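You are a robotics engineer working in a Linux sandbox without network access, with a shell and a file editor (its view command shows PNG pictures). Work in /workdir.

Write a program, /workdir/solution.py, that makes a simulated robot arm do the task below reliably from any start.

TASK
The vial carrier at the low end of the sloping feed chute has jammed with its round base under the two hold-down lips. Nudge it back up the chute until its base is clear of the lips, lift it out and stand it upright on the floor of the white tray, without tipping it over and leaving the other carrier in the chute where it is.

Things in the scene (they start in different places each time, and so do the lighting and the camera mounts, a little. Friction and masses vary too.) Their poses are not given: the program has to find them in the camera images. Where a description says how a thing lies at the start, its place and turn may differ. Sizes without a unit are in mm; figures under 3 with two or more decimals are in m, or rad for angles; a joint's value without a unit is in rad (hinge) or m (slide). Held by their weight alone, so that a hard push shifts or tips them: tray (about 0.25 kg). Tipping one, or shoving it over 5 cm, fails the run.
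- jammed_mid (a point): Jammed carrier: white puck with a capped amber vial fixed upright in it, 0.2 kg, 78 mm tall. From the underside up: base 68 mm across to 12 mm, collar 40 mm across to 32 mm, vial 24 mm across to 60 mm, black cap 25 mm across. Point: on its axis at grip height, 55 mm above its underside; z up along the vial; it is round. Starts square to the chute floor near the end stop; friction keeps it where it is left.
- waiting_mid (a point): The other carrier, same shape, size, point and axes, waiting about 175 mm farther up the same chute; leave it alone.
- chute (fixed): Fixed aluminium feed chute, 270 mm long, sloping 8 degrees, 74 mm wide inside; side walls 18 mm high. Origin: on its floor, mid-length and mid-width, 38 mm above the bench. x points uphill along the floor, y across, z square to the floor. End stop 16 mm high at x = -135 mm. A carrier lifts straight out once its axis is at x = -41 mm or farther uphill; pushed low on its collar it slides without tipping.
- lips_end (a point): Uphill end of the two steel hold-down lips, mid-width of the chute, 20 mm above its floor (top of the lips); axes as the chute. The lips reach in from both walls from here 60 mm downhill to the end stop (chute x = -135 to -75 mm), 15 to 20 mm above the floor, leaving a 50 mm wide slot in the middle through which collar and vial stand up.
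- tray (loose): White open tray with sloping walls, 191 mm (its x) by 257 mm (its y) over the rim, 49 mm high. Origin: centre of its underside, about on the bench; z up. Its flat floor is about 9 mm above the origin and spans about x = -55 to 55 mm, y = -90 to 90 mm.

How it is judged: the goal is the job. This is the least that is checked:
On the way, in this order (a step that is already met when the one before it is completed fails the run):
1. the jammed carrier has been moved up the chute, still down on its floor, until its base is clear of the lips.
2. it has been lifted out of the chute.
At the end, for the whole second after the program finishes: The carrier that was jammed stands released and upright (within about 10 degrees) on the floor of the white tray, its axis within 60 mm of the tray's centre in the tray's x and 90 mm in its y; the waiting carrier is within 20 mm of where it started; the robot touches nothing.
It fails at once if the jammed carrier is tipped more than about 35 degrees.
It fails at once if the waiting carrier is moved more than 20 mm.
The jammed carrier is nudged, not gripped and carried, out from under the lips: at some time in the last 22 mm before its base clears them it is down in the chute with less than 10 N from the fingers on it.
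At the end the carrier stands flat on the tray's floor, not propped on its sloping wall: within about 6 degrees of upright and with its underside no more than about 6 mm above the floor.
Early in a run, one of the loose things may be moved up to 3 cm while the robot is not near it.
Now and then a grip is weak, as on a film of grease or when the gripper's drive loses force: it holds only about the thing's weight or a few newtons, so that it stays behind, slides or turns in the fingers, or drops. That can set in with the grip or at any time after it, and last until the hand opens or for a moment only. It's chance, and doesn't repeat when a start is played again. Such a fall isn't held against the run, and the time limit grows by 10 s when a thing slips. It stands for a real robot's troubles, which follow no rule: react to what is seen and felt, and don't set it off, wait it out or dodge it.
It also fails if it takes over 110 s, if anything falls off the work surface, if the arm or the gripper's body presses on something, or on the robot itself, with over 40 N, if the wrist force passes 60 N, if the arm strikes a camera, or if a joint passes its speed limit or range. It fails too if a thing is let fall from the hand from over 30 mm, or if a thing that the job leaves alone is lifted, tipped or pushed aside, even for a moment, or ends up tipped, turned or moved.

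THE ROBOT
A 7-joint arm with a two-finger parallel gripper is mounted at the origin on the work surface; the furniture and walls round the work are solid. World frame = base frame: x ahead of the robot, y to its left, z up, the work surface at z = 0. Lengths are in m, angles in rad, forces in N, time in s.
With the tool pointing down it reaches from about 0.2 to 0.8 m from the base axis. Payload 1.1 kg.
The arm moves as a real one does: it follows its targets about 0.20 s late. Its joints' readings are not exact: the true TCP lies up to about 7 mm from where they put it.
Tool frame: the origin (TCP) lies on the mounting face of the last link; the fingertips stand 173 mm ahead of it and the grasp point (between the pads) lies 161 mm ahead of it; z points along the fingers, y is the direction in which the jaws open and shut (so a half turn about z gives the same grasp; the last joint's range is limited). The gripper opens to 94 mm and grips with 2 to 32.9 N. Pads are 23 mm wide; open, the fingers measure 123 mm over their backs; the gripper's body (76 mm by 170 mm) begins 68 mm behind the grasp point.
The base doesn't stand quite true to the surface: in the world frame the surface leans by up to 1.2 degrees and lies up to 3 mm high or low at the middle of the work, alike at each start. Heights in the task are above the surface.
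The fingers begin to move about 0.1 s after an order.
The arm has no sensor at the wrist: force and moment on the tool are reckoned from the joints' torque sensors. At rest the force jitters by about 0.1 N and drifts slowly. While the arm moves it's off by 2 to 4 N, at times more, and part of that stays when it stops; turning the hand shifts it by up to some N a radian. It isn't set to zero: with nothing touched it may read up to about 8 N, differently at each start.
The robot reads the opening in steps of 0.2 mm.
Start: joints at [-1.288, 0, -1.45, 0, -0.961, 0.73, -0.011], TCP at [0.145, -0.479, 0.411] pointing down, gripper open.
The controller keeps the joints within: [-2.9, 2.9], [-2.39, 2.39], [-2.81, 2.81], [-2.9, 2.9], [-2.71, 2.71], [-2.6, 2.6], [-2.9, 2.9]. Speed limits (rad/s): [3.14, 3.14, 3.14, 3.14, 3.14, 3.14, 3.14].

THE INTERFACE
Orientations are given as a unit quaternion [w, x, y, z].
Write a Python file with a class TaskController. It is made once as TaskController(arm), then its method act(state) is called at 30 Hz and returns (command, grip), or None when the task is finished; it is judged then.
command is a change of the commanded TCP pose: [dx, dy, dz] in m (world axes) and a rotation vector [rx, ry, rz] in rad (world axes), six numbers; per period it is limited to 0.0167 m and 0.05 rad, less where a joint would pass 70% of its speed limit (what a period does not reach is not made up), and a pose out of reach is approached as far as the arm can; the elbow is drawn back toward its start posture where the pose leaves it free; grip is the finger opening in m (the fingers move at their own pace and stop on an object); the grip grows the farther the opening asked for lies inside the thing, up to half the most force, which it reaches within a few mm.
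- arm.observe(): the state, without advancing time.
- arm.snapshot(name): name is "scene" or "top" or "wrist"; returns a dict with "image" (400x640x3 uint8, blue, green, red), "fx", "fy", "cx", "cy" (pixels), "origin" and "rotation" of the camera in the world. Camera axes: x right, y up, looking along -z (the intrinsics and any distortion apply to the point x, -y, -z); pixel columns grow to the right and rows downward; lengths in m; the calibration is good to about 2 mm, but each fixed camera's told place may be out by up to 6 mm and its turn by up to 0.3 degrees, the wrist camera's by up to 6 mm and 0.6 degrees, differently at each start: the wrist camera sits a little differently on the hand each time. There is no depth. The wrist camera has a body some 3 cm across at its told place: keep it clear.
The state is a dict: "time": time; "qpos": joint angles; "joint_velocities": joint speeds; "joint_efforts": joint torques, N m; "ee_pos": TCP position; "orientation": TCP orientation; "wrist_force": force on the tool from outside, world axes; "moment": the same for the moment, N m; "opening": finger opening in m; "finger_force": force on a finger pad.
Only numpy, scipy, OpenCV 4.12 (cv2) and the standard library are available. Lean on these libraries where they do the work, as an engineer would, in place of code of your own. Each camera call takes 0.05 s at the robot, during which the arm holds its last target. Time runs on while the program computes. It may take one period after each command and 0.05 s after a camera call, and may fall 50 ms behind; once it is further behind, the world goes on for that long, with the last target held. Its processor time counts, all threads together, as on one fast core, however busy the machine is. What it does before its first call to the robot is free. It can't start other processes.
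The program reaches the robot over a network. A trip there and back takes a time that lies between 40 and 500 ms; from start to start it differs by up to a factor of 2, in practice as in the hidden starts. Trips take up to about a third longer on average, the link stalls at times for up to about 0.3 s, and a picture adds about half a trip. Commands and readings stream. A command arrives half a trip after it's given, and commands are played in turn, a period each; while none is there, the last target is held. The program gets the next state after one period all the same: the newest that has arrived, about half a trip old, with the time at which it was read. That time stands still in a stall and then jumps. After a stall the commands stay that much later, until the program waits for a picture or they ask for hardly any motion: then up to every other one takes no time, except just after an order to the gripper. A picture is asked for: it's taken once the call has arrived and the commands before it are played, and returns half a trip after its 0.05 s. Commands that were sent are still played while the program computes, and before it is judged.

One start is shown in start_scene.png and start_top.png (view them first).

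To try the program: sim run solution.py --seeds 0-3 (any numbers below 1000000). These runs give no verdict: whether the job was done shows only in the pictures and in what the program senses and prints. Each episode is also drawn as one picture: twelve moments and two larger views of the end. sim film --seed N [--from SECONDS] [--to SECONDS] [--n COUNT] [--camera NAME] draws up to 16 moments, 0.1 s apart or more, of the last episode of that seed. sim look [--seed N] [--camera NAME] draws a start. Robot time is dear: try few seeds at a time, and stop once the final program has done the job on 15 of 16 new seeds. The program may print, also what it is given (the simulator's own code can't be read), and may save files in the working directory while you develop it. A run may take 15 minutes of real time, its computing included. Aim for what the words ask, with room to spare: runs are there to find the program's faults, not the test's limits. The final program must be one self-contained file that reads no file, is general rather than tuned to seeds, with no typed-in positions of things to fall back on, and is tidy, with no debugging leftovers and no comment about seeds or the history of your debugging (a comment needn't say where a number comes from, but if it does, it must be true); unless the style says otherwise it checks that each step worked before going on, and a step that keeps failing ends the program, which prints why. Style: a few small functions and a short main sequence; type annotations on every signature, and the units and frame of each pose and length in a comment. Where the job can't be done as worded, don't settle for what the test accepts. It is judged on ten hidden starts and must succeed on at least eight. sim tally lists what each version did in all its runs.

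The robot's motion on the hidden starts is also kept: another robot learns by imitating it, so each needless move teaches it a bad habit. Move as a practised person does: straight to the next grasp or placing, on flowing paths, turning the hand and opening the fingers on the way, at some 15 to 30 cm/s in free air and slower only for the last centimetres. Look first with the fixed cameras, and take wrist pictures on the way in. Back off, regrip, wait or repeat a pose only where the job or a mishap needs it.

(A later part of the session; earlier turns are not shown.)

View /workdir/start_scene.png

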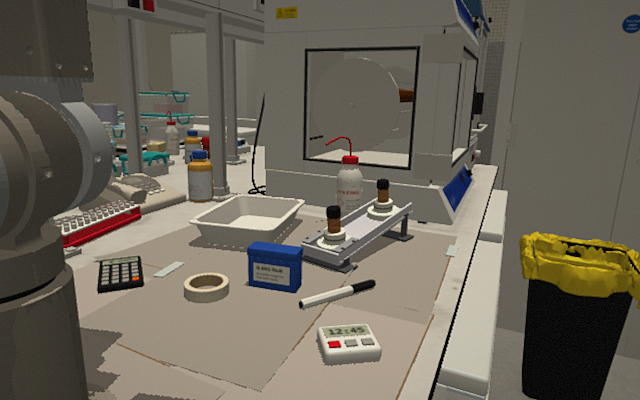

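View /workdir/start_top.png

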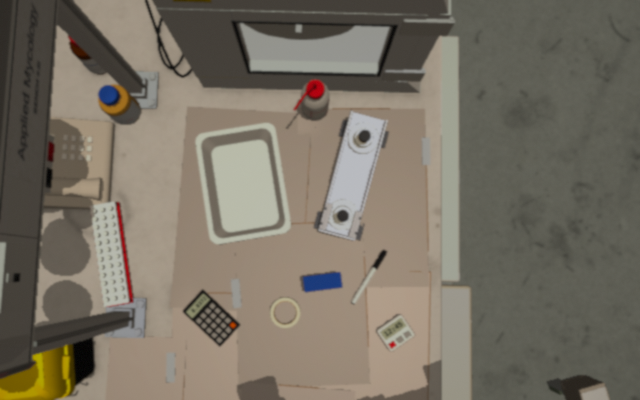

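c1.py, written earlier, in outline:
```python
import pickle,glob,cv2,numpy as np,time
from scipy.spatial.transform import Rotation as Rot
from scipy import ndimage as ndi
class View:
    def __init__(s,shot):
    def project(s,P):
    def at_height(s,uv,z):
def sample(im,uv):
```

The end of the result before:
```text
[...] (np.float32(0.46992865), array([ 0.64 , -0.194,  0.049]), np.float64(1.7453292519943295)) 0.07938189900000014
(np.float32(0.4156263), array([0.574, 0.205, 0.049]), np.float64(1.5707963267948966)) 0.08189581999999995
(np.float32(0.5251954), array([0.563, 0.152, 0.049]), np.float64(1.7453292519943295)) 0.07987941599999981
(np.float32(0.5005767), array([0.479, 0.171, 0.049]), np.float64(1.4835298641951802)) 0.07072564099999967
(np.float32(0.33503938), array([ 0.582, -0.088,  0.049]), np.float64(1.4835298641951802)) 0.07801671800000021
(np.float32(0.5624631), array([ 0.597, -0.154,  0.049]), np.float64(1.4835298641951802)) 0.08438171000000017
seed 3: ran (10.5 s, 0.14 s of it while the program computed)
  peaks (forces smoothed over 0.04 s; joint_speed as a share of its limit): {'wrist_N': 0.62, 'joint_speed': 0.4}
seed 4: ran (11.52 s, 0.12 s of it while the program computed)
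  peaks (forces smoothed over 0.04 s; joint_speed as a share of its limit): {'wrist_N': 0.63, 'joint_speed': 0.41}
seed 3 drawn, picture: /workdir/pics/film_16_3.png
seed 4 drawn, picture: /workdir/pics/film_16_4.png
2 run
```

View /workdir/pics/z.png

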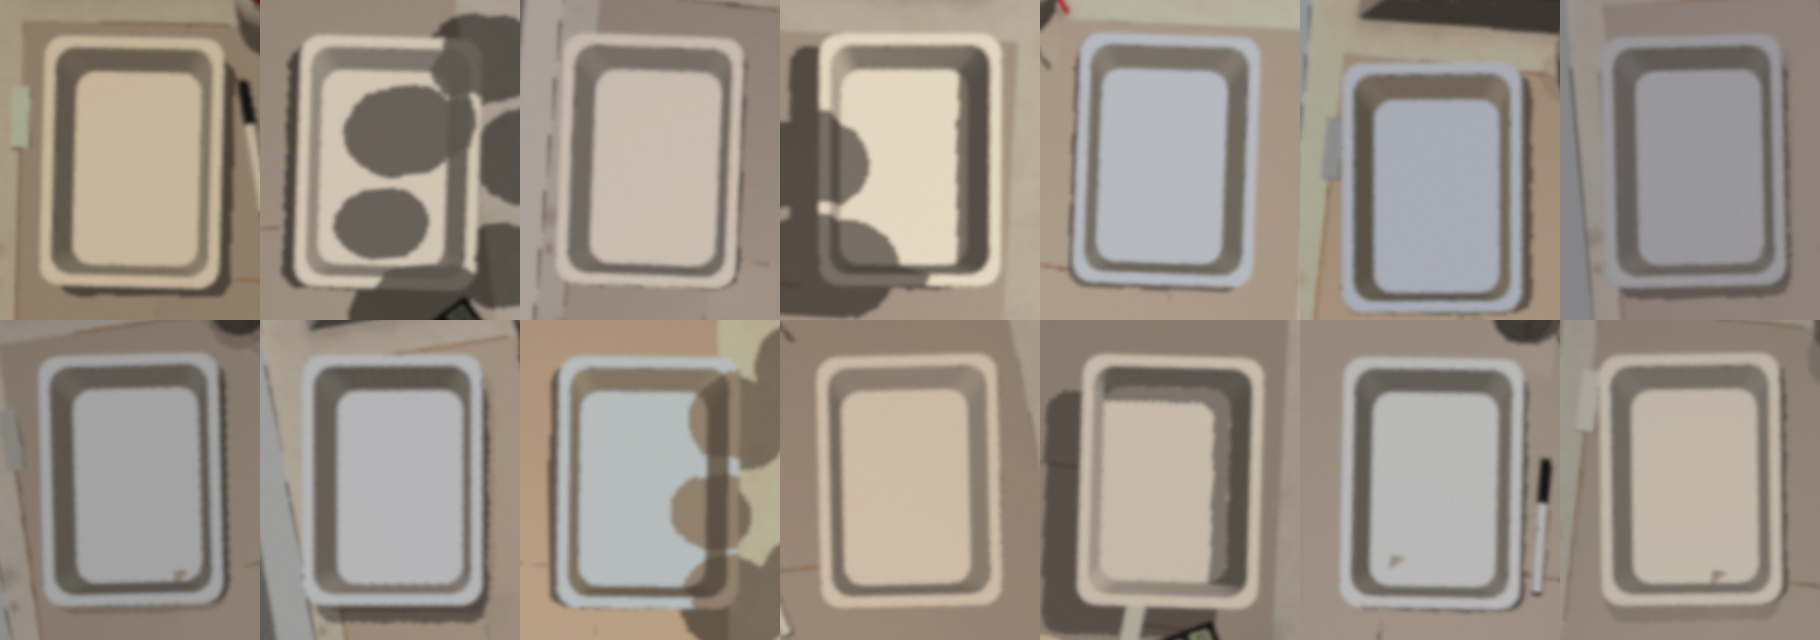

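```bash
cd /workdir; cat > v.py <<'E'
import pickle,glob,cv2,numpy as np
np.set_printoptions(precision=4,suppress=True,linewidth=200)
rows=[]
for f in sorted(glob.glob('data/q_*.pkl')):
    log,sh=pickle.load(open(f,'rb'))
    ims=[s[1]['image'] for s in sh[1:]]
    rows+= [np.hstack(ims[1:4]),np.hstack([ims[4],ims[5],ims[0]])]
    for n,d,st,p,q in sh: print(n,st['time'],st['ee_pos']-p,d['origin'],st['opening'],st['qpos'])
    for st,p,q in log[::8]: print(round(st['time'],2),p,st['ee_pos']-p,st['wrist_force'],round(st['opening'],4))
cv2.imwrite('pics/z.png',np.vstack(rows))
E
python3 v.py
```

View /workdir/pics/z.png

View /workdir/pics/film_16_4.png

```text
top 0.2583 [ 0.  0. -0.] [ 0.3938 -0.0176  1.4142] 0.09392500000000001 [-1.2875  0.001  -1.4516  0.0001 -0.9613  0.7296 -0.0105]
scene 0.5917 [-0.  0. -0.] [-0.184  -0.3638  0.2831] 0.09392500000000001 [-1.2875  0.001  -1.4515  0.0001 -0.9613  0.7296 -0.0105]
wrist 3.8917 [-0.0017 -0.0009  0.0008] [ 0.4084 -0.0191  0.2982] 0.07005700000000001 [ 0.1363 -0.2324 -1.8527 -0.0116 -0.9363  0.4476  1.6518]
wrist 4.775 [ 0.0001 -0.0001  0.0009] [ 0.4131 -0.0155  0.2981] 0.07005700000000001 [ 0.1386 -0.2278 -1.8492 -0.0135 -0.9328  0.4476  1.6552]
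wrist 6.1667 [0.     0.0003 0.0011] [ 0.4173 -0.0148  0.2688] 0.09392500000000001 [ 0.1386 -0.1949 -1.886  -0.0136 -0.9001  0.4109  1.6552]
top 6.4917 [-0.      0.0003  0.001 ] [ 0.3938 -0.0176  1.4142] 0.09392500000000001 [ 0.1386 -0.1949 -1.8863 -0.0135 -0.9     0.4109  1.6552]
wrist 9.1083 [0.    0.    0.001] [ 0.577  -0.2786  0.2773] 0.024089 [-0.3338  0.404  -1.2519 -0.0015 -0.7663  0.7183  1.181 ]
0.0 [ 0.1448 -0.4784  0.4103] [-0. -0.  0.] [1.6298 0.6876 1.508 ] 0.0939
0.98 [ 0.1477 -0.4728  0.4093] [-0.003  -0.0056  0.0009] [1.5158 0.4872 1.4471] 0.0939
1.27 [ 0.1617 -0.4461  0.4049] [-0.017  -0.0322  0.0056] [1.6443 0.938  1.377 ] 0.0712
1.52 [ 0.1901 -0.392   0.396 ] [-0.0411 -0.0762  0.0139] [ 1.135  -1.9959  0.5762] 0.0701
1.8 [ 0.2312 -0.3135  0.383 ] [-0.0621 -0.1184  0.0207] [ 1.1584 -1.8685  0.0135] 0.0701
2.06 [ 0.2801 -0.2202  0.3675] [-0.0798 -0.153   0.0268] [ 1.7977  0.2401 -0.6422] 0.0701
2.32 [ 0.3298 -0.1252  0.3518] [-0.0873 -0.1689  0.0296] [ 1.0476 -1.66   -0.1082] 0.0701
2.56 [ 0.3735 -0.042   0.3381] [-0.0887 -0.1727  0.0301] [ 1.0275 -0.6161  0.7497] 0.0701
2.86 [0.4054 0.0189 0.328 ] [-0.0675 -0.1288  0.0246] [ 1.4872 -0.5126  1.0459] 0.0701
3.13 [0.4228 0.0522 0.3225] [-0.046  -0.0809  0.0127] [ 1.2382 -2.1815  0.304 ] 0.0701
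3.38 [0.4279 0.0619 0.3209] [-0.0253 -0.0395  0.0058] [ 1.3994 -0.6406 -0.2417] 0.0701
4.03 [0.428  0.0621 0.3208] [-0.0007 -0.0003  0.0008] [0.8969 0.4009 0.0356] 0.0701
4.31 [0.428  0.0621 0.3208] [-0.0001 -0.0002  0.0008] [0.597  0.2122 0.4036] 0.0701
4.93 [0.4289 0.0622 0.3146] [-0.0007 -0.0002  0.0071] [-0.0076  0.3873  0.722 ] 0.0701
5.16 [0.4319 0.0623 0.2934] [-0.0036 -0.0003  0.0283] [-0.049   0.3413  0.4457] 0.0796
5.49 [0.4322 0.0624 0.2911] [-0.0006  0.0002  0.019 ] [ 2.1775 -0.7583  0.8381] 0.0939
5.76 [0.4322 0.0624 0.2911] [-0.0002  0.0002  0.0025] [ 3.0051 -0.2528  1.4545] 0.0939
6.71 [0.4364 0.0556 0.2913] [-0.0042  0.007   0.0008] [2.9198 0.0794 1.4015] 0.0939
6.99 [0.458  0.0207 0.2921] [-0.0257  0.042  -0.0009] [2.2113 0.2078 1.6285] 0.0652
7.28 [ 0.4969 -0.0422  0.2935] [-0.0545  0.086  -0.0039] [ 0.8809 -0.1152  0.2092] 0.0248
7.52 [ 0.5414 -0.1142  0.2951] [-0.0744  0.12   -0.0032] [ 1.2846  0.5989 -0.6701] 0.0241
7.79 [ 0.5767 -0.1713  0.2963] [-0.0746  0.1208 -0.0031] [1.0299 0.9863 0.3081] 0.0241
8.08 [ 0.5933 -0.1982  0.2969] [-0.0448  0.0734 -0.0024] [ 1.1733 -0.1669  0.2893] 0.0241
8.35 [ 0.5952 -0.2012  0.297 ] [-0.0152  0.0255 -0.0022] [ 1.8535 -0.3599  0.2748] 0.0241
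8.61 [ 0.5952 -0.2012  0.297 ] [-0.0024  0.0034 -0.0011] [ 2.1703  0.7255 -1.3095] 0.0241
top 0.3417 [-0.  0. -0.] [ 0.3945 -0.0111  1.3871] 0.09392500000000001 [-1.2875  0.0009 -1.4515  0.0001 -0.9613  0.7296 -0.0105]
scene 0.7833 [-0. -0. -0.] [-0.1775 -0.3531  0.2947] 0.09392500000000001 [-1.2875  0.001  -1.4515  0.0001 -0.9613  0.7296 -0.0105]
wrist 4.35 [-0.0011 -0.0002  0.0007] [ 0.4064 -0.1075  0.2982] 0.07005700000000001 [-0.0815 -0.1688 -1.8013 -0.0309 -0.9117  0.4627  1.7889]
wrist 5.35 [ 0.0001 -0.0001  0.0008] [ 0.4102 -0.1058  0.2981] 0.07005700000000001 [-0.0806 -0.1663 -1.7993 -0.0321 -0.9096  0.4627  1.7906]
wrist 6.875 [0.0001 0.0009 0.0011] [ 0.4145 -0.106   0.2688] 0.09392500000000001 [-0.0806 -0.1334 -1.8347 -0.0321 -0.8784  0.4257  1.7906]
top 7.35 [0.0001 0.0007 0.001 ] [ 0.3945 -0.0111  1.3871] 0.09392500000000001 [-0.0806 -0.1335 -1.8349 -0.0333 -0.8783  0.4257  1.7906]
wrist 10.05 [ 0.0001 -0.0003  0.001 ] [0.5617 0.0768 0.2774] 0.024089 [ 0.225   0.3881 -1.2708 -0.0019 -0.7723  0.7108  2.0921]
0.0 [ 0.1448 -0.4784  0.4103] [-0. -0.  0.] [-4.8434 -1.0365 -1.1021] 0.0939
1.23 [ 0.148  -0.4739  0.4093] [-0.0032 -0.0046  0.0009] [-4.7824 -1.051  -1.1291] 0.0939
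1.51 [ 0.1631 -0.4521  0.4049] [-0.0183 -0.0263  0.0053] [-4.7724 -0.8992 -1.0778] 0.0749
1.77 [ 0.1938 -0.408   0.396 ] [-0.0481 -0.0685  0.0158] [-4.5349 -2.0729 -1.2413] 0.0701
2.02 [ 0.2382 -0.3441  0.383 ] [-0.08   -0.1145  0.0243] [-3.6686 -1.1684 -1.061 ] 0.0701
2.29 [ 0.2911 -0.2681  0.3675] [-0.1071 -0.154   0.0326] [-6.1837 -0.0029 -0.41  ] 0.0701
2.55 [ 0.3448 -0.1907  0.3518] [-0.1239 -0.1791  0.0377] [-5.0476 -1.1821 -1.042 ] 0.0701
2.82 [ 0.392  -0.1229  0.3381] [-0.1209 -0.1759  0.0372] [-3.8552  0.7593 -0.493 ] 0.0701
3.06 [ 0.4265 -0.0733  0.328 ] [-0.107  -0.1547  0.0326] [-4.4427  0.7259 -1.9178] 0.0701
3.38 [ 0.4454 -0.0461  0.3225] [-0.0678 -0.0957  0.0241] [-4.1598  1.3478 -1.4094] 0.0701
3.64 [ 0.4508 -0.0383  0.3209] [-0.0379 -0.0477  0.0093] [-3.4696  2.9759 -1.8073] 0.0701
4.49 [ 0.451  -0.0381  0.3208] [-0.0004 -0.0001  0.0007] [-4.8529  1.2129 -1.5874] 0.0701
4.71 [ 0.451  -0.0381  0.3208] [-0.0001 -0.0001  0.0008] [-4.9221  1.4089 -1.4793] 0.0701
5.53 [ 0.4518 -0.0384  0.3146] [-0.0007  0.0001  0.0071] [-4.7753  1.5228 -1.4468] 0.0701
5.8 [ 0.4547 -0.0392  0.2934] [-0.0035  0.001   0.0283] [-4.9249  1.527  -1.5684] 0.0734
6.06 [ 0.455  -0.0393  0.2911] [-0.0009  0.0009  0.0275] [-4.3684  2.4074 -1.812 ] 0.0937
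6.33 [ 0.455  -0.0393  0.2911] [-0.0002  0.0009  0.0069] [-4.8316  0.3753 -0.1716] 0.0939
7.6 [ 0.4588 -0.0346  0.2913] [-0.0039 -0.005   0.0008] [-4.5148  1.4471 -1.3229] 0.0939
7.86 [ 0.4788 -0.0103  0.2921] [-0.0238 -0.0294 -0.0006] [-3.6631  1.8641 -1.6334] 0.0798
8.04 [0.5147 0.0334 0.2935] [-0.0589 -0.0728 -0.005 ] [-3.8697  2.8287 -2.4982] 0.0433
8.36 [0.5558 0.0834 0.2951] [-0.08   -0.0987 -0.0031] [-4.8262  1.7114 -2.0074] 0.0241
8.67 [0.5884 0.1231 0.2963] [-0.0728 -0.0911 -0.0025] [-4.3627  1.0851 -1.9677] 0.0241
8.9 [0.6038 0.1418 0.2969] [-0.0526 -0.0678 -0.0019] [-3.9782  1.7071  0.239 ] 0.0241
9.18 [0.6055 0.1439 0.297 ] [-0.0212 -0.0288 -0.0012] [-5.4943  2.3832 -0.4547] 0.0241
9.47 [0.6055 0.1439 0.297 ] [-0.0033 -0.0055 -0.0005] [-4.1567  1.0193 -0.3282] 0.0241
```

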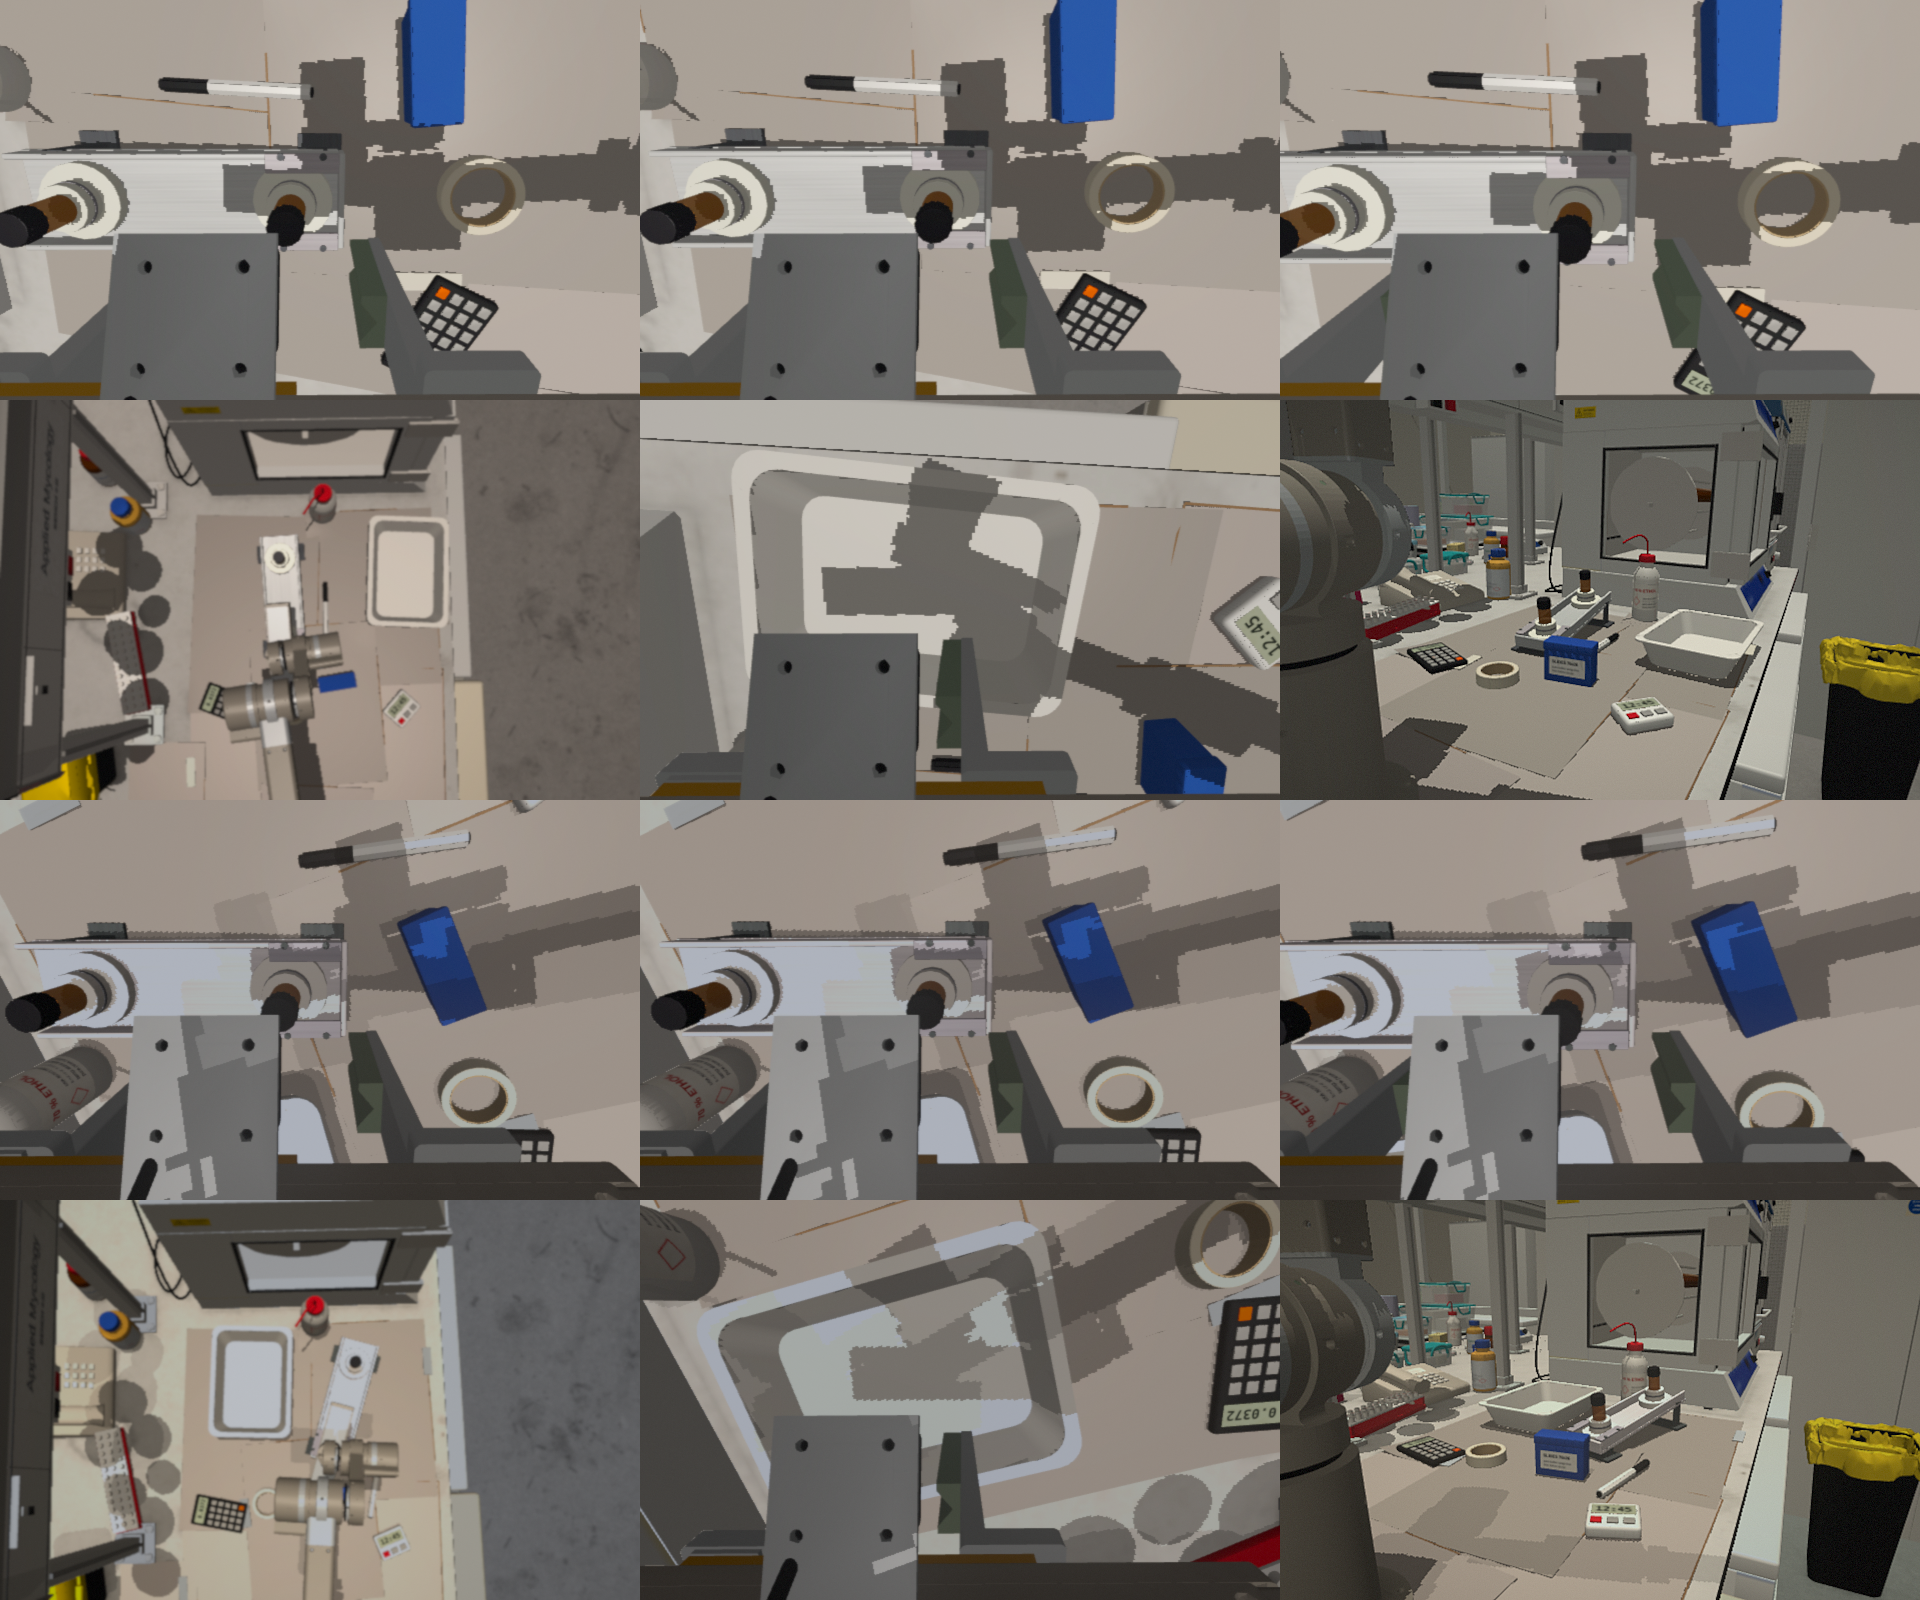

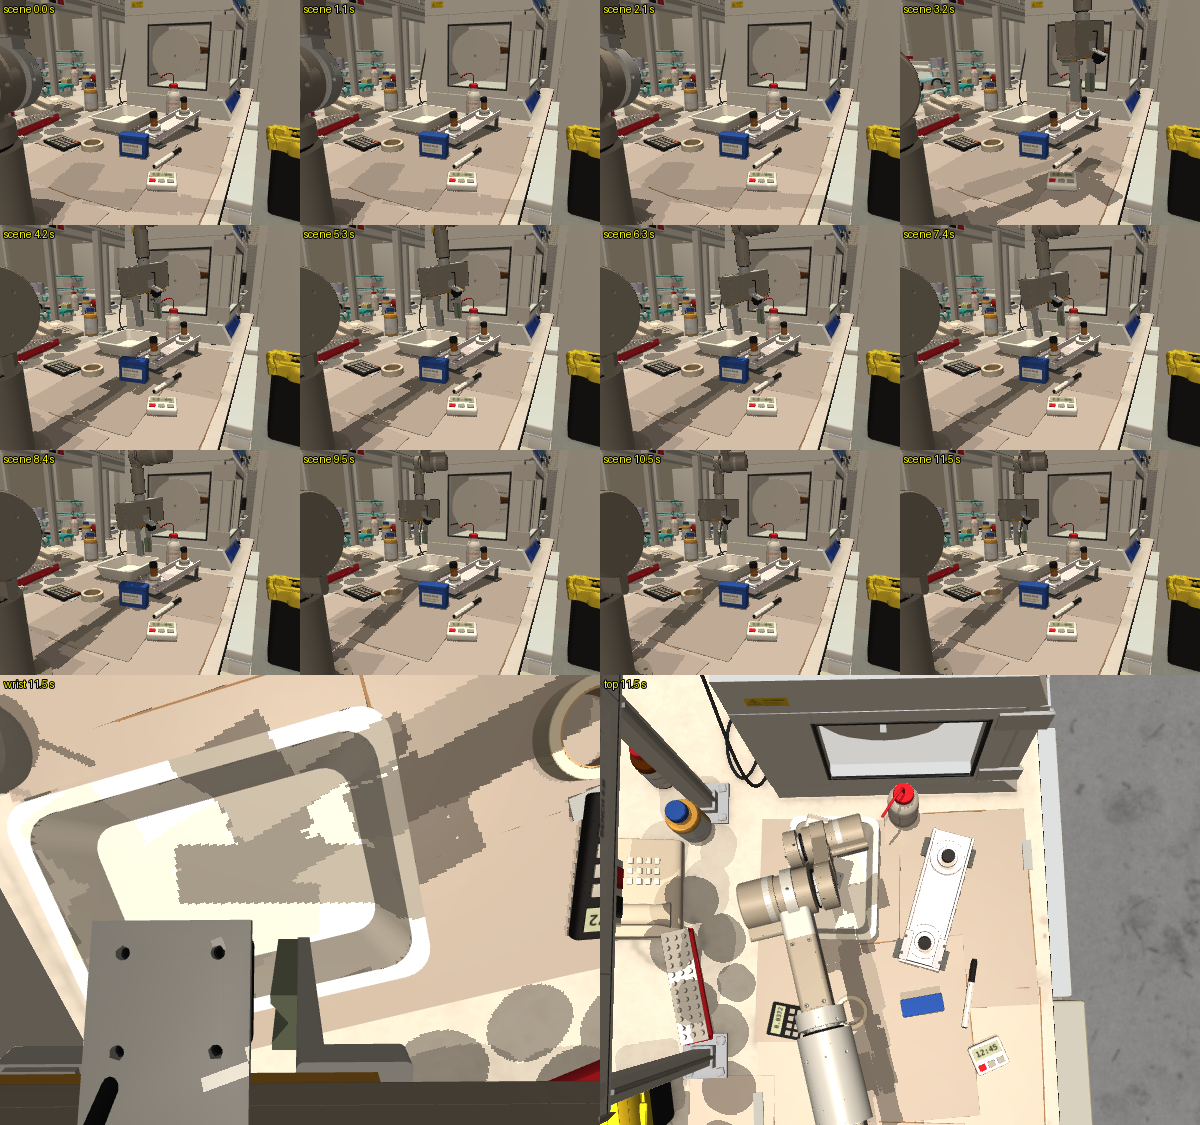

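```bash
cd /workdir; cat > v2.py <<'E'
import pickle,glob,cv2,numpy as np
rows=[]
for f in sorted(glob.glob('data/q_*.pkl')):
    log,sh=pickle.load(open(f,'rb'))
    rows.append(cv2.resize(sh[3][1]['image'][115:285,0:400],None,fx=4.5,fy=4.5,interpolation=cv2.INTER_CUBIC))
cv2.imwrite('pics/z.png',np.vstack(rows))
t=[pickle.load(open(f,'rb'))['wrist']['image'][190:,40:500] for f in sorted(glob.glob('data/p_*.pkl'))]
t+= [t[0]*0]*(16-len(t))
cv2.imwrite('pics/z2.png',np.vstack([np.hstack(t[i:i+4]) for i in range(0,16,4)]))
E
python3 v2.py
```

View /workdir/pics/z.png

View /workdir/pics/z2.png

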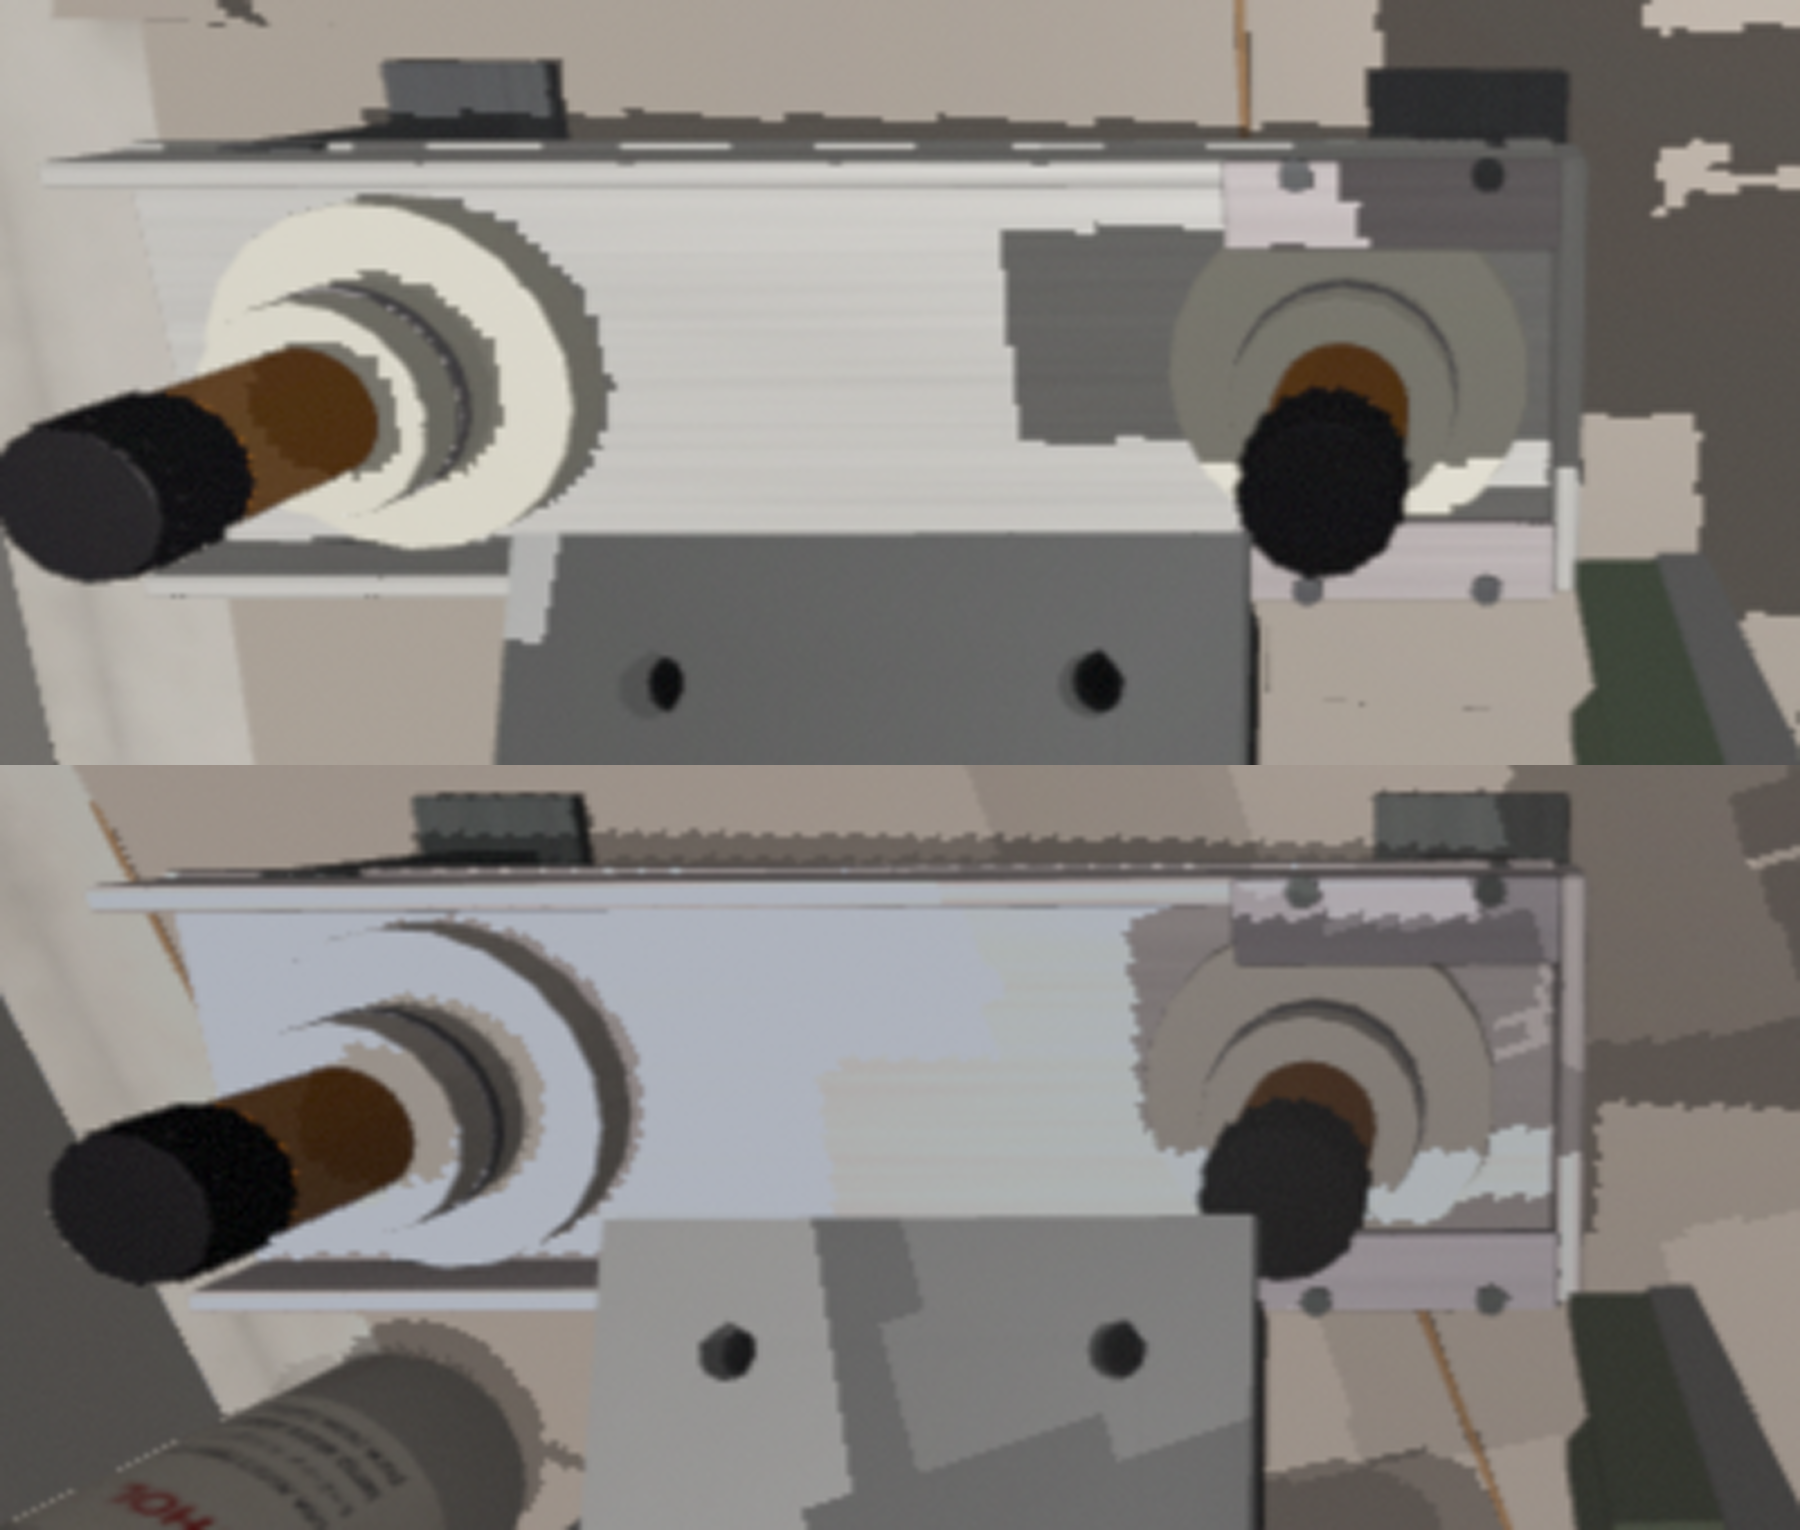

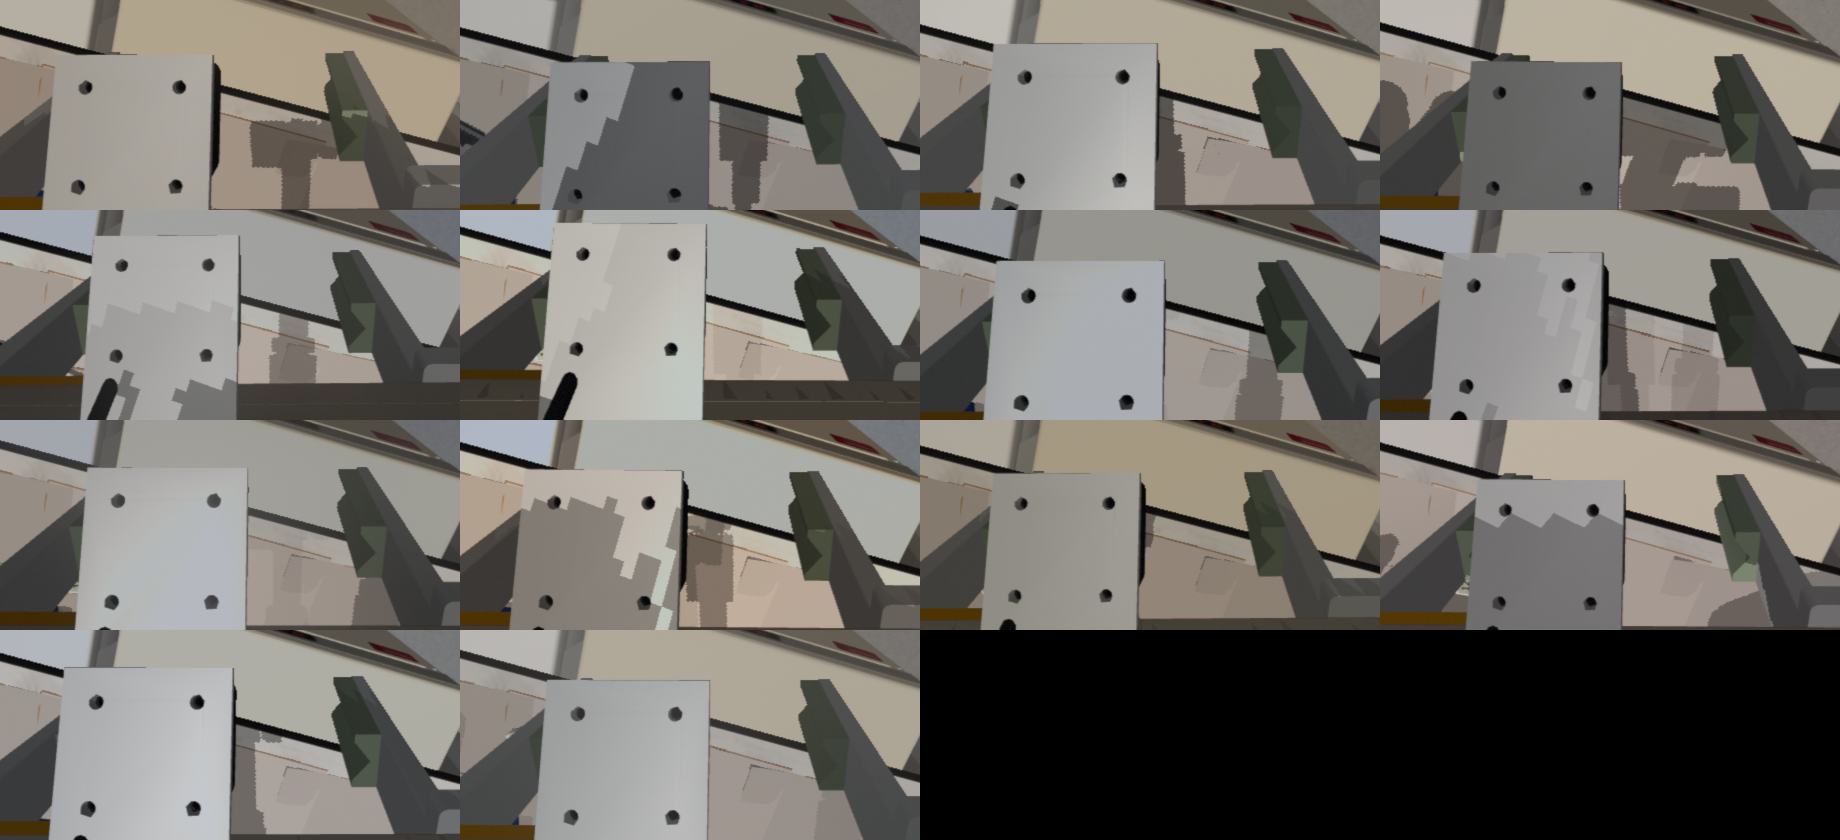

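```bash
cd /workdir; cat > h1.py <<'E'
from c1 import *
from scipy.optimize import least_squares
np.set_printoptions(precision=2,suppress=True,linewidth=200)
def holes(im):
    g=cv2.GaussianBlur(np.log(im.mean(2).astype(np.float32)+10),(0,0),0.8)
    gx=cv2.Sobel(g,-1,1,0)/8; gy=cv2.Sobel(g,-1,0,1)/8; m=np.hypot(gx,gy)+0.02
    y,x=np.mgrid[-10:11,-10:11].astype(np.float32); r=np.hypot(x,y)+1e-6; w=np.exp(-.5*((r-6.5)/1.2)**2); w/=w.sum()
    s=cv2.filter2D(gx/m,-1,w*x/r)+cv2.filter2D(gy/m,-1,w*y/r)
    out=[]
    for (u,v) in ((140,280),(238,280),(135,375),(235,375)):
        roi=s[v-45:v+45,u-45:u+45]; j,i=np.unravel_index(roi.argmax(),roi.shape); j+=v-45;i+=u-45
        du=.5*(s[j,i-1]-s[j,i+1])/(s[j,i-1]-2*s[j,i]+s[j,i+1]); dv=.5*(s[j-1,i]-s[j+1,i])/(s[j-1,i]-2*s[j,i]+s[j+1,i])
        out.append((i+du,j+dv,s[j,i]))
    return np.array(out)
def tip(im):
    g=cv2.resize(im[215:275,340:420].mean(2).astype(np.float32),None,fx=8,fy=8,interpolation=cv2.INTER_CUBIC)
    th=(np.percentile(g,10)+np.percentile(g,65))/2
    n,l,st,_=cv2.connectedComponentsWithStats((g<th).astype(np.uint8)); k=1+st[1:,4].argmax(); M=l==k
    top=np.nonzero(M.sum(1)>80)[0][0]; left=np.nonzero(M[top+24])[0][0]; 
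    return np.array([340+(left)/8-.5-0.6,215+top/8-.5])
H=[];T=[]
for f in sorted(glob.glob('data/p_*.pkl')):
    d=pickle.load(open(f,'rb')); im=d['wrist']['image']; h=holes(im); t=tip(im); print(h.ravel(),t); H.append(h[:,:2]);T.append(t)
H=np.array(H);T=np.array(T); w=View(d['wrist']); st=d['state'];R=Rot.from_quat(st['orientation'],scalar_first=True).as_matrix()
tipc=(st['ee_pos']+R@[-.0115,-.047,.173]-w.origin)@w.R*1000
print('tip nominal',tipc,tipc[:2]/tipc[2]*w.f+w.c,T.mean(0),T.std(0))
N=len(H)
def pts(x): 
    return Rot.from_rotvec(x[3:6]).apply(np.array([[-1,-1,0],[1,-1,0],[-1,1,0],[1,1,0]])*[x[6],x[7],0]/2)+x[:3]
def res(x,fix):
    P=np.vstack([pts(x),tipc+(0 if fix else np.r_[x[8:10],0])]); r=[]
    for i in range(N):
        e=x[10+6*i:16+6*i]; q=Rot.from_rotvec(np.radians(e[3:])).inv().apply(P-e[:3]); uv=q[:,:2]/q[:,2:]*w.f+w.c
        r+=[((uv-np.vstack([H[i],T[i]]))/.4).ravel(),e[:3]/2.5,e[3:]/.25]
    r.append([(x[6]-x[7])*3,x[8]*.01,x[9]*.01]); r.append([(x[2]-D)*10])
    return np.concatenate(r)
for D in (45,55,65,75):
  for fix in (0,1):
    x0=np.r_[-22,22,D,0,0,0,16,16,0,0,np.zeros(6*N)]
    o=least_squares(res,x0,args=(fix,)); E=o.x[10:].reshape(N,6)
    print(D,fix,o.cost,o.x[:10],'sd',E.std(0),'mean',E.mean(0),'maxn',np.linalg.norm(E[:,:3],axis=1).max(),np.abs(E[:,:3]).max(0))
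E
python3 h1.py
```

```text
[125.46 277.28   0.87 219.02 276.8    0.91 117.92 376.5    0.86 215.42 375.89   0.89] [364.27 240.75]
[161.08 285.14   0.86 256.25 283.88   0.88 155.16 385.66   0.69 254.23 383.98   0.8 ] [376.4 243.5]
[144.78 267.04   0.87 242.45 266.61   0.91 137.37 370.23   0.85 239.42 369.48   0.89] [373.4 238. ]
[159.39 282.45   0.83 249.03 282.79   0.88 152.54 377.67   0.82 245.91 378.07   0.86] [373.4 244. ]
[161.38 245.21   0.84 247.94 244.59   0.86 155.84 335.64   0.87 245.9  334.98   0.86] [371.4  230.88]
[162.64 233.76   0.83 253.62 234.25   0.88 156.28 328.52   0.83 250.78 328.86   0.87] [375.27 227.12]
[148.43 275.6    0.89 248.94 274.98   0.93 141.34 382.17   0.87 246.31 381.4    0.9 ] [377.4 240. ]
[133.71 265.43   0.87 228.47 264.91   0.91 126.26 365.82   0.88 225.21 365.18   0.9 ] [369.4 238. ]
[157.81 270.48   0.86 253.57 270.38   0.87 151.43 371.72   0.88 251.11 371.7    0.87] [377.27 237.38]
[133.95 272.14   0.86 228.1  272.64   0.91 125.84 371.77   0.85 223.78 372.3    0.88] [368.4  240.75]
[140.98 273.5    0.83 228.52 272.9    0.87 134.67 365.89   0.85 225.61 365.17   0.87] [363.27 240.88]
[165.15 279.45   0.83 252.58 279.86   0.87 158.94 372.53   0.83 249.87 373.01   0.86] [375.52 244.  ]
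[136.22 261.96   0.88 237.04 261.92   0.93 128.15 368.32   0.86 233.45 367.81   0.9 ] [372.4  235.88]
[157.7  273.63   0.85 254.99 273.68   0.89 150.96 376.57   0.85 252.23 376.8    0.89] [379.4  238.75]
tip nominal [ 24.48  19.85 164.32] [371.66 236.16] [372.66 238.56] [4.69 4.63]
45 0 34.76130980516128 [-17.75  16.58  45.01  -0.14  -0.    -0.    13.11  13.04   0.51   1.23] sd [1.62 1.81 2.2  0.21 0.26 0.16] mean [-0.  -0.  -0.2 -0.  -0.   0. ] maxn 4.660296531504759 [3.09 4.31 3.72]
45 1 36.52354561838463 [-18.12  15.38  45.01  -0.14  -0.    -0.    13.05  12.99  -0.     0.  ] sd [1.61 1.8  2.19 0.21 0.26 0.16] mean [-0.44 -1.1  -0.01  0.03 -0.02 -0.  ] maxn 4.713934324694808 [2.64 3.49 3.5 ]
55 0 34.50584509770263 [-21.45  20.03  54.99  -0.14  -0.    -0.    15.85  15.77   0.43   1.15] sd [2.09 2.34 2.61 0.14 0.22 0.16] mean [-0.   -0.    0.37  0.    0.   -0.  ] maxn 5.876562961356261 [3.96 5.57 4.12]
55 1 36.009280422116326 [-21.75  18.91  54.99  -0.14  -0.    -0.    15.8   15.71   0.    -0.  ] sd [2.08 2.33 2.6  0.14 0.22 0.16] mean [-0.37 -1.03  0.54  0.03 -0.01 -0.  ] maxn 5.224360995261628 [3.58 4.52 4.29]
65 0 54.986415909946096 [-25.09  23.43  64.97  -0.14  -0.    -0.    18.55  18.45   0.34   1.05] sd [2.6  2.91 2.99 0.23 0.27 0.16] mean [-0.   -0.    1.06  0.    0.01 -0.  ] maxn 7.252942844904328 [4.89 6.96 5.33]
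65 1 56.205342357288025 [-25.33  22.4   64.97  -0.14  -0.    -0.    18.51  18.4   -0.    -0.  ] sd [2.59 2.9  2.99 0.23 0.26 0.16] mean [-0.29 -0.94  1.21  0.03 -0.   -0.  ] maxn 6.395446360252813 [4.59 6.   5.48]
75 0 104.72142583721806 [-28.68  26.78  74.93  -0.14  -0.    -0.    21.23  21.1    0.25   0.93] sd [3.15 3.52 3.35 0.38 0.39 0.17] mean [-0.   -0.    1.87  0.01  0.02 -0.  ] maxn 8.746337555276607 [5.88 8.45 6.58]
75 1 105.64683889566592 [-28.84  25.87  74.93  -0.14  -0.    -0.    21.19  21.06  -0.     0.  ] sd [3.14 3.51 3.35 0.38 0.38 0.17] mean [-0.21 -0.84  2.    0.03  0.01 -0.  ] maxn 7.968007927552729 [5.66 7.59 6.71]
```

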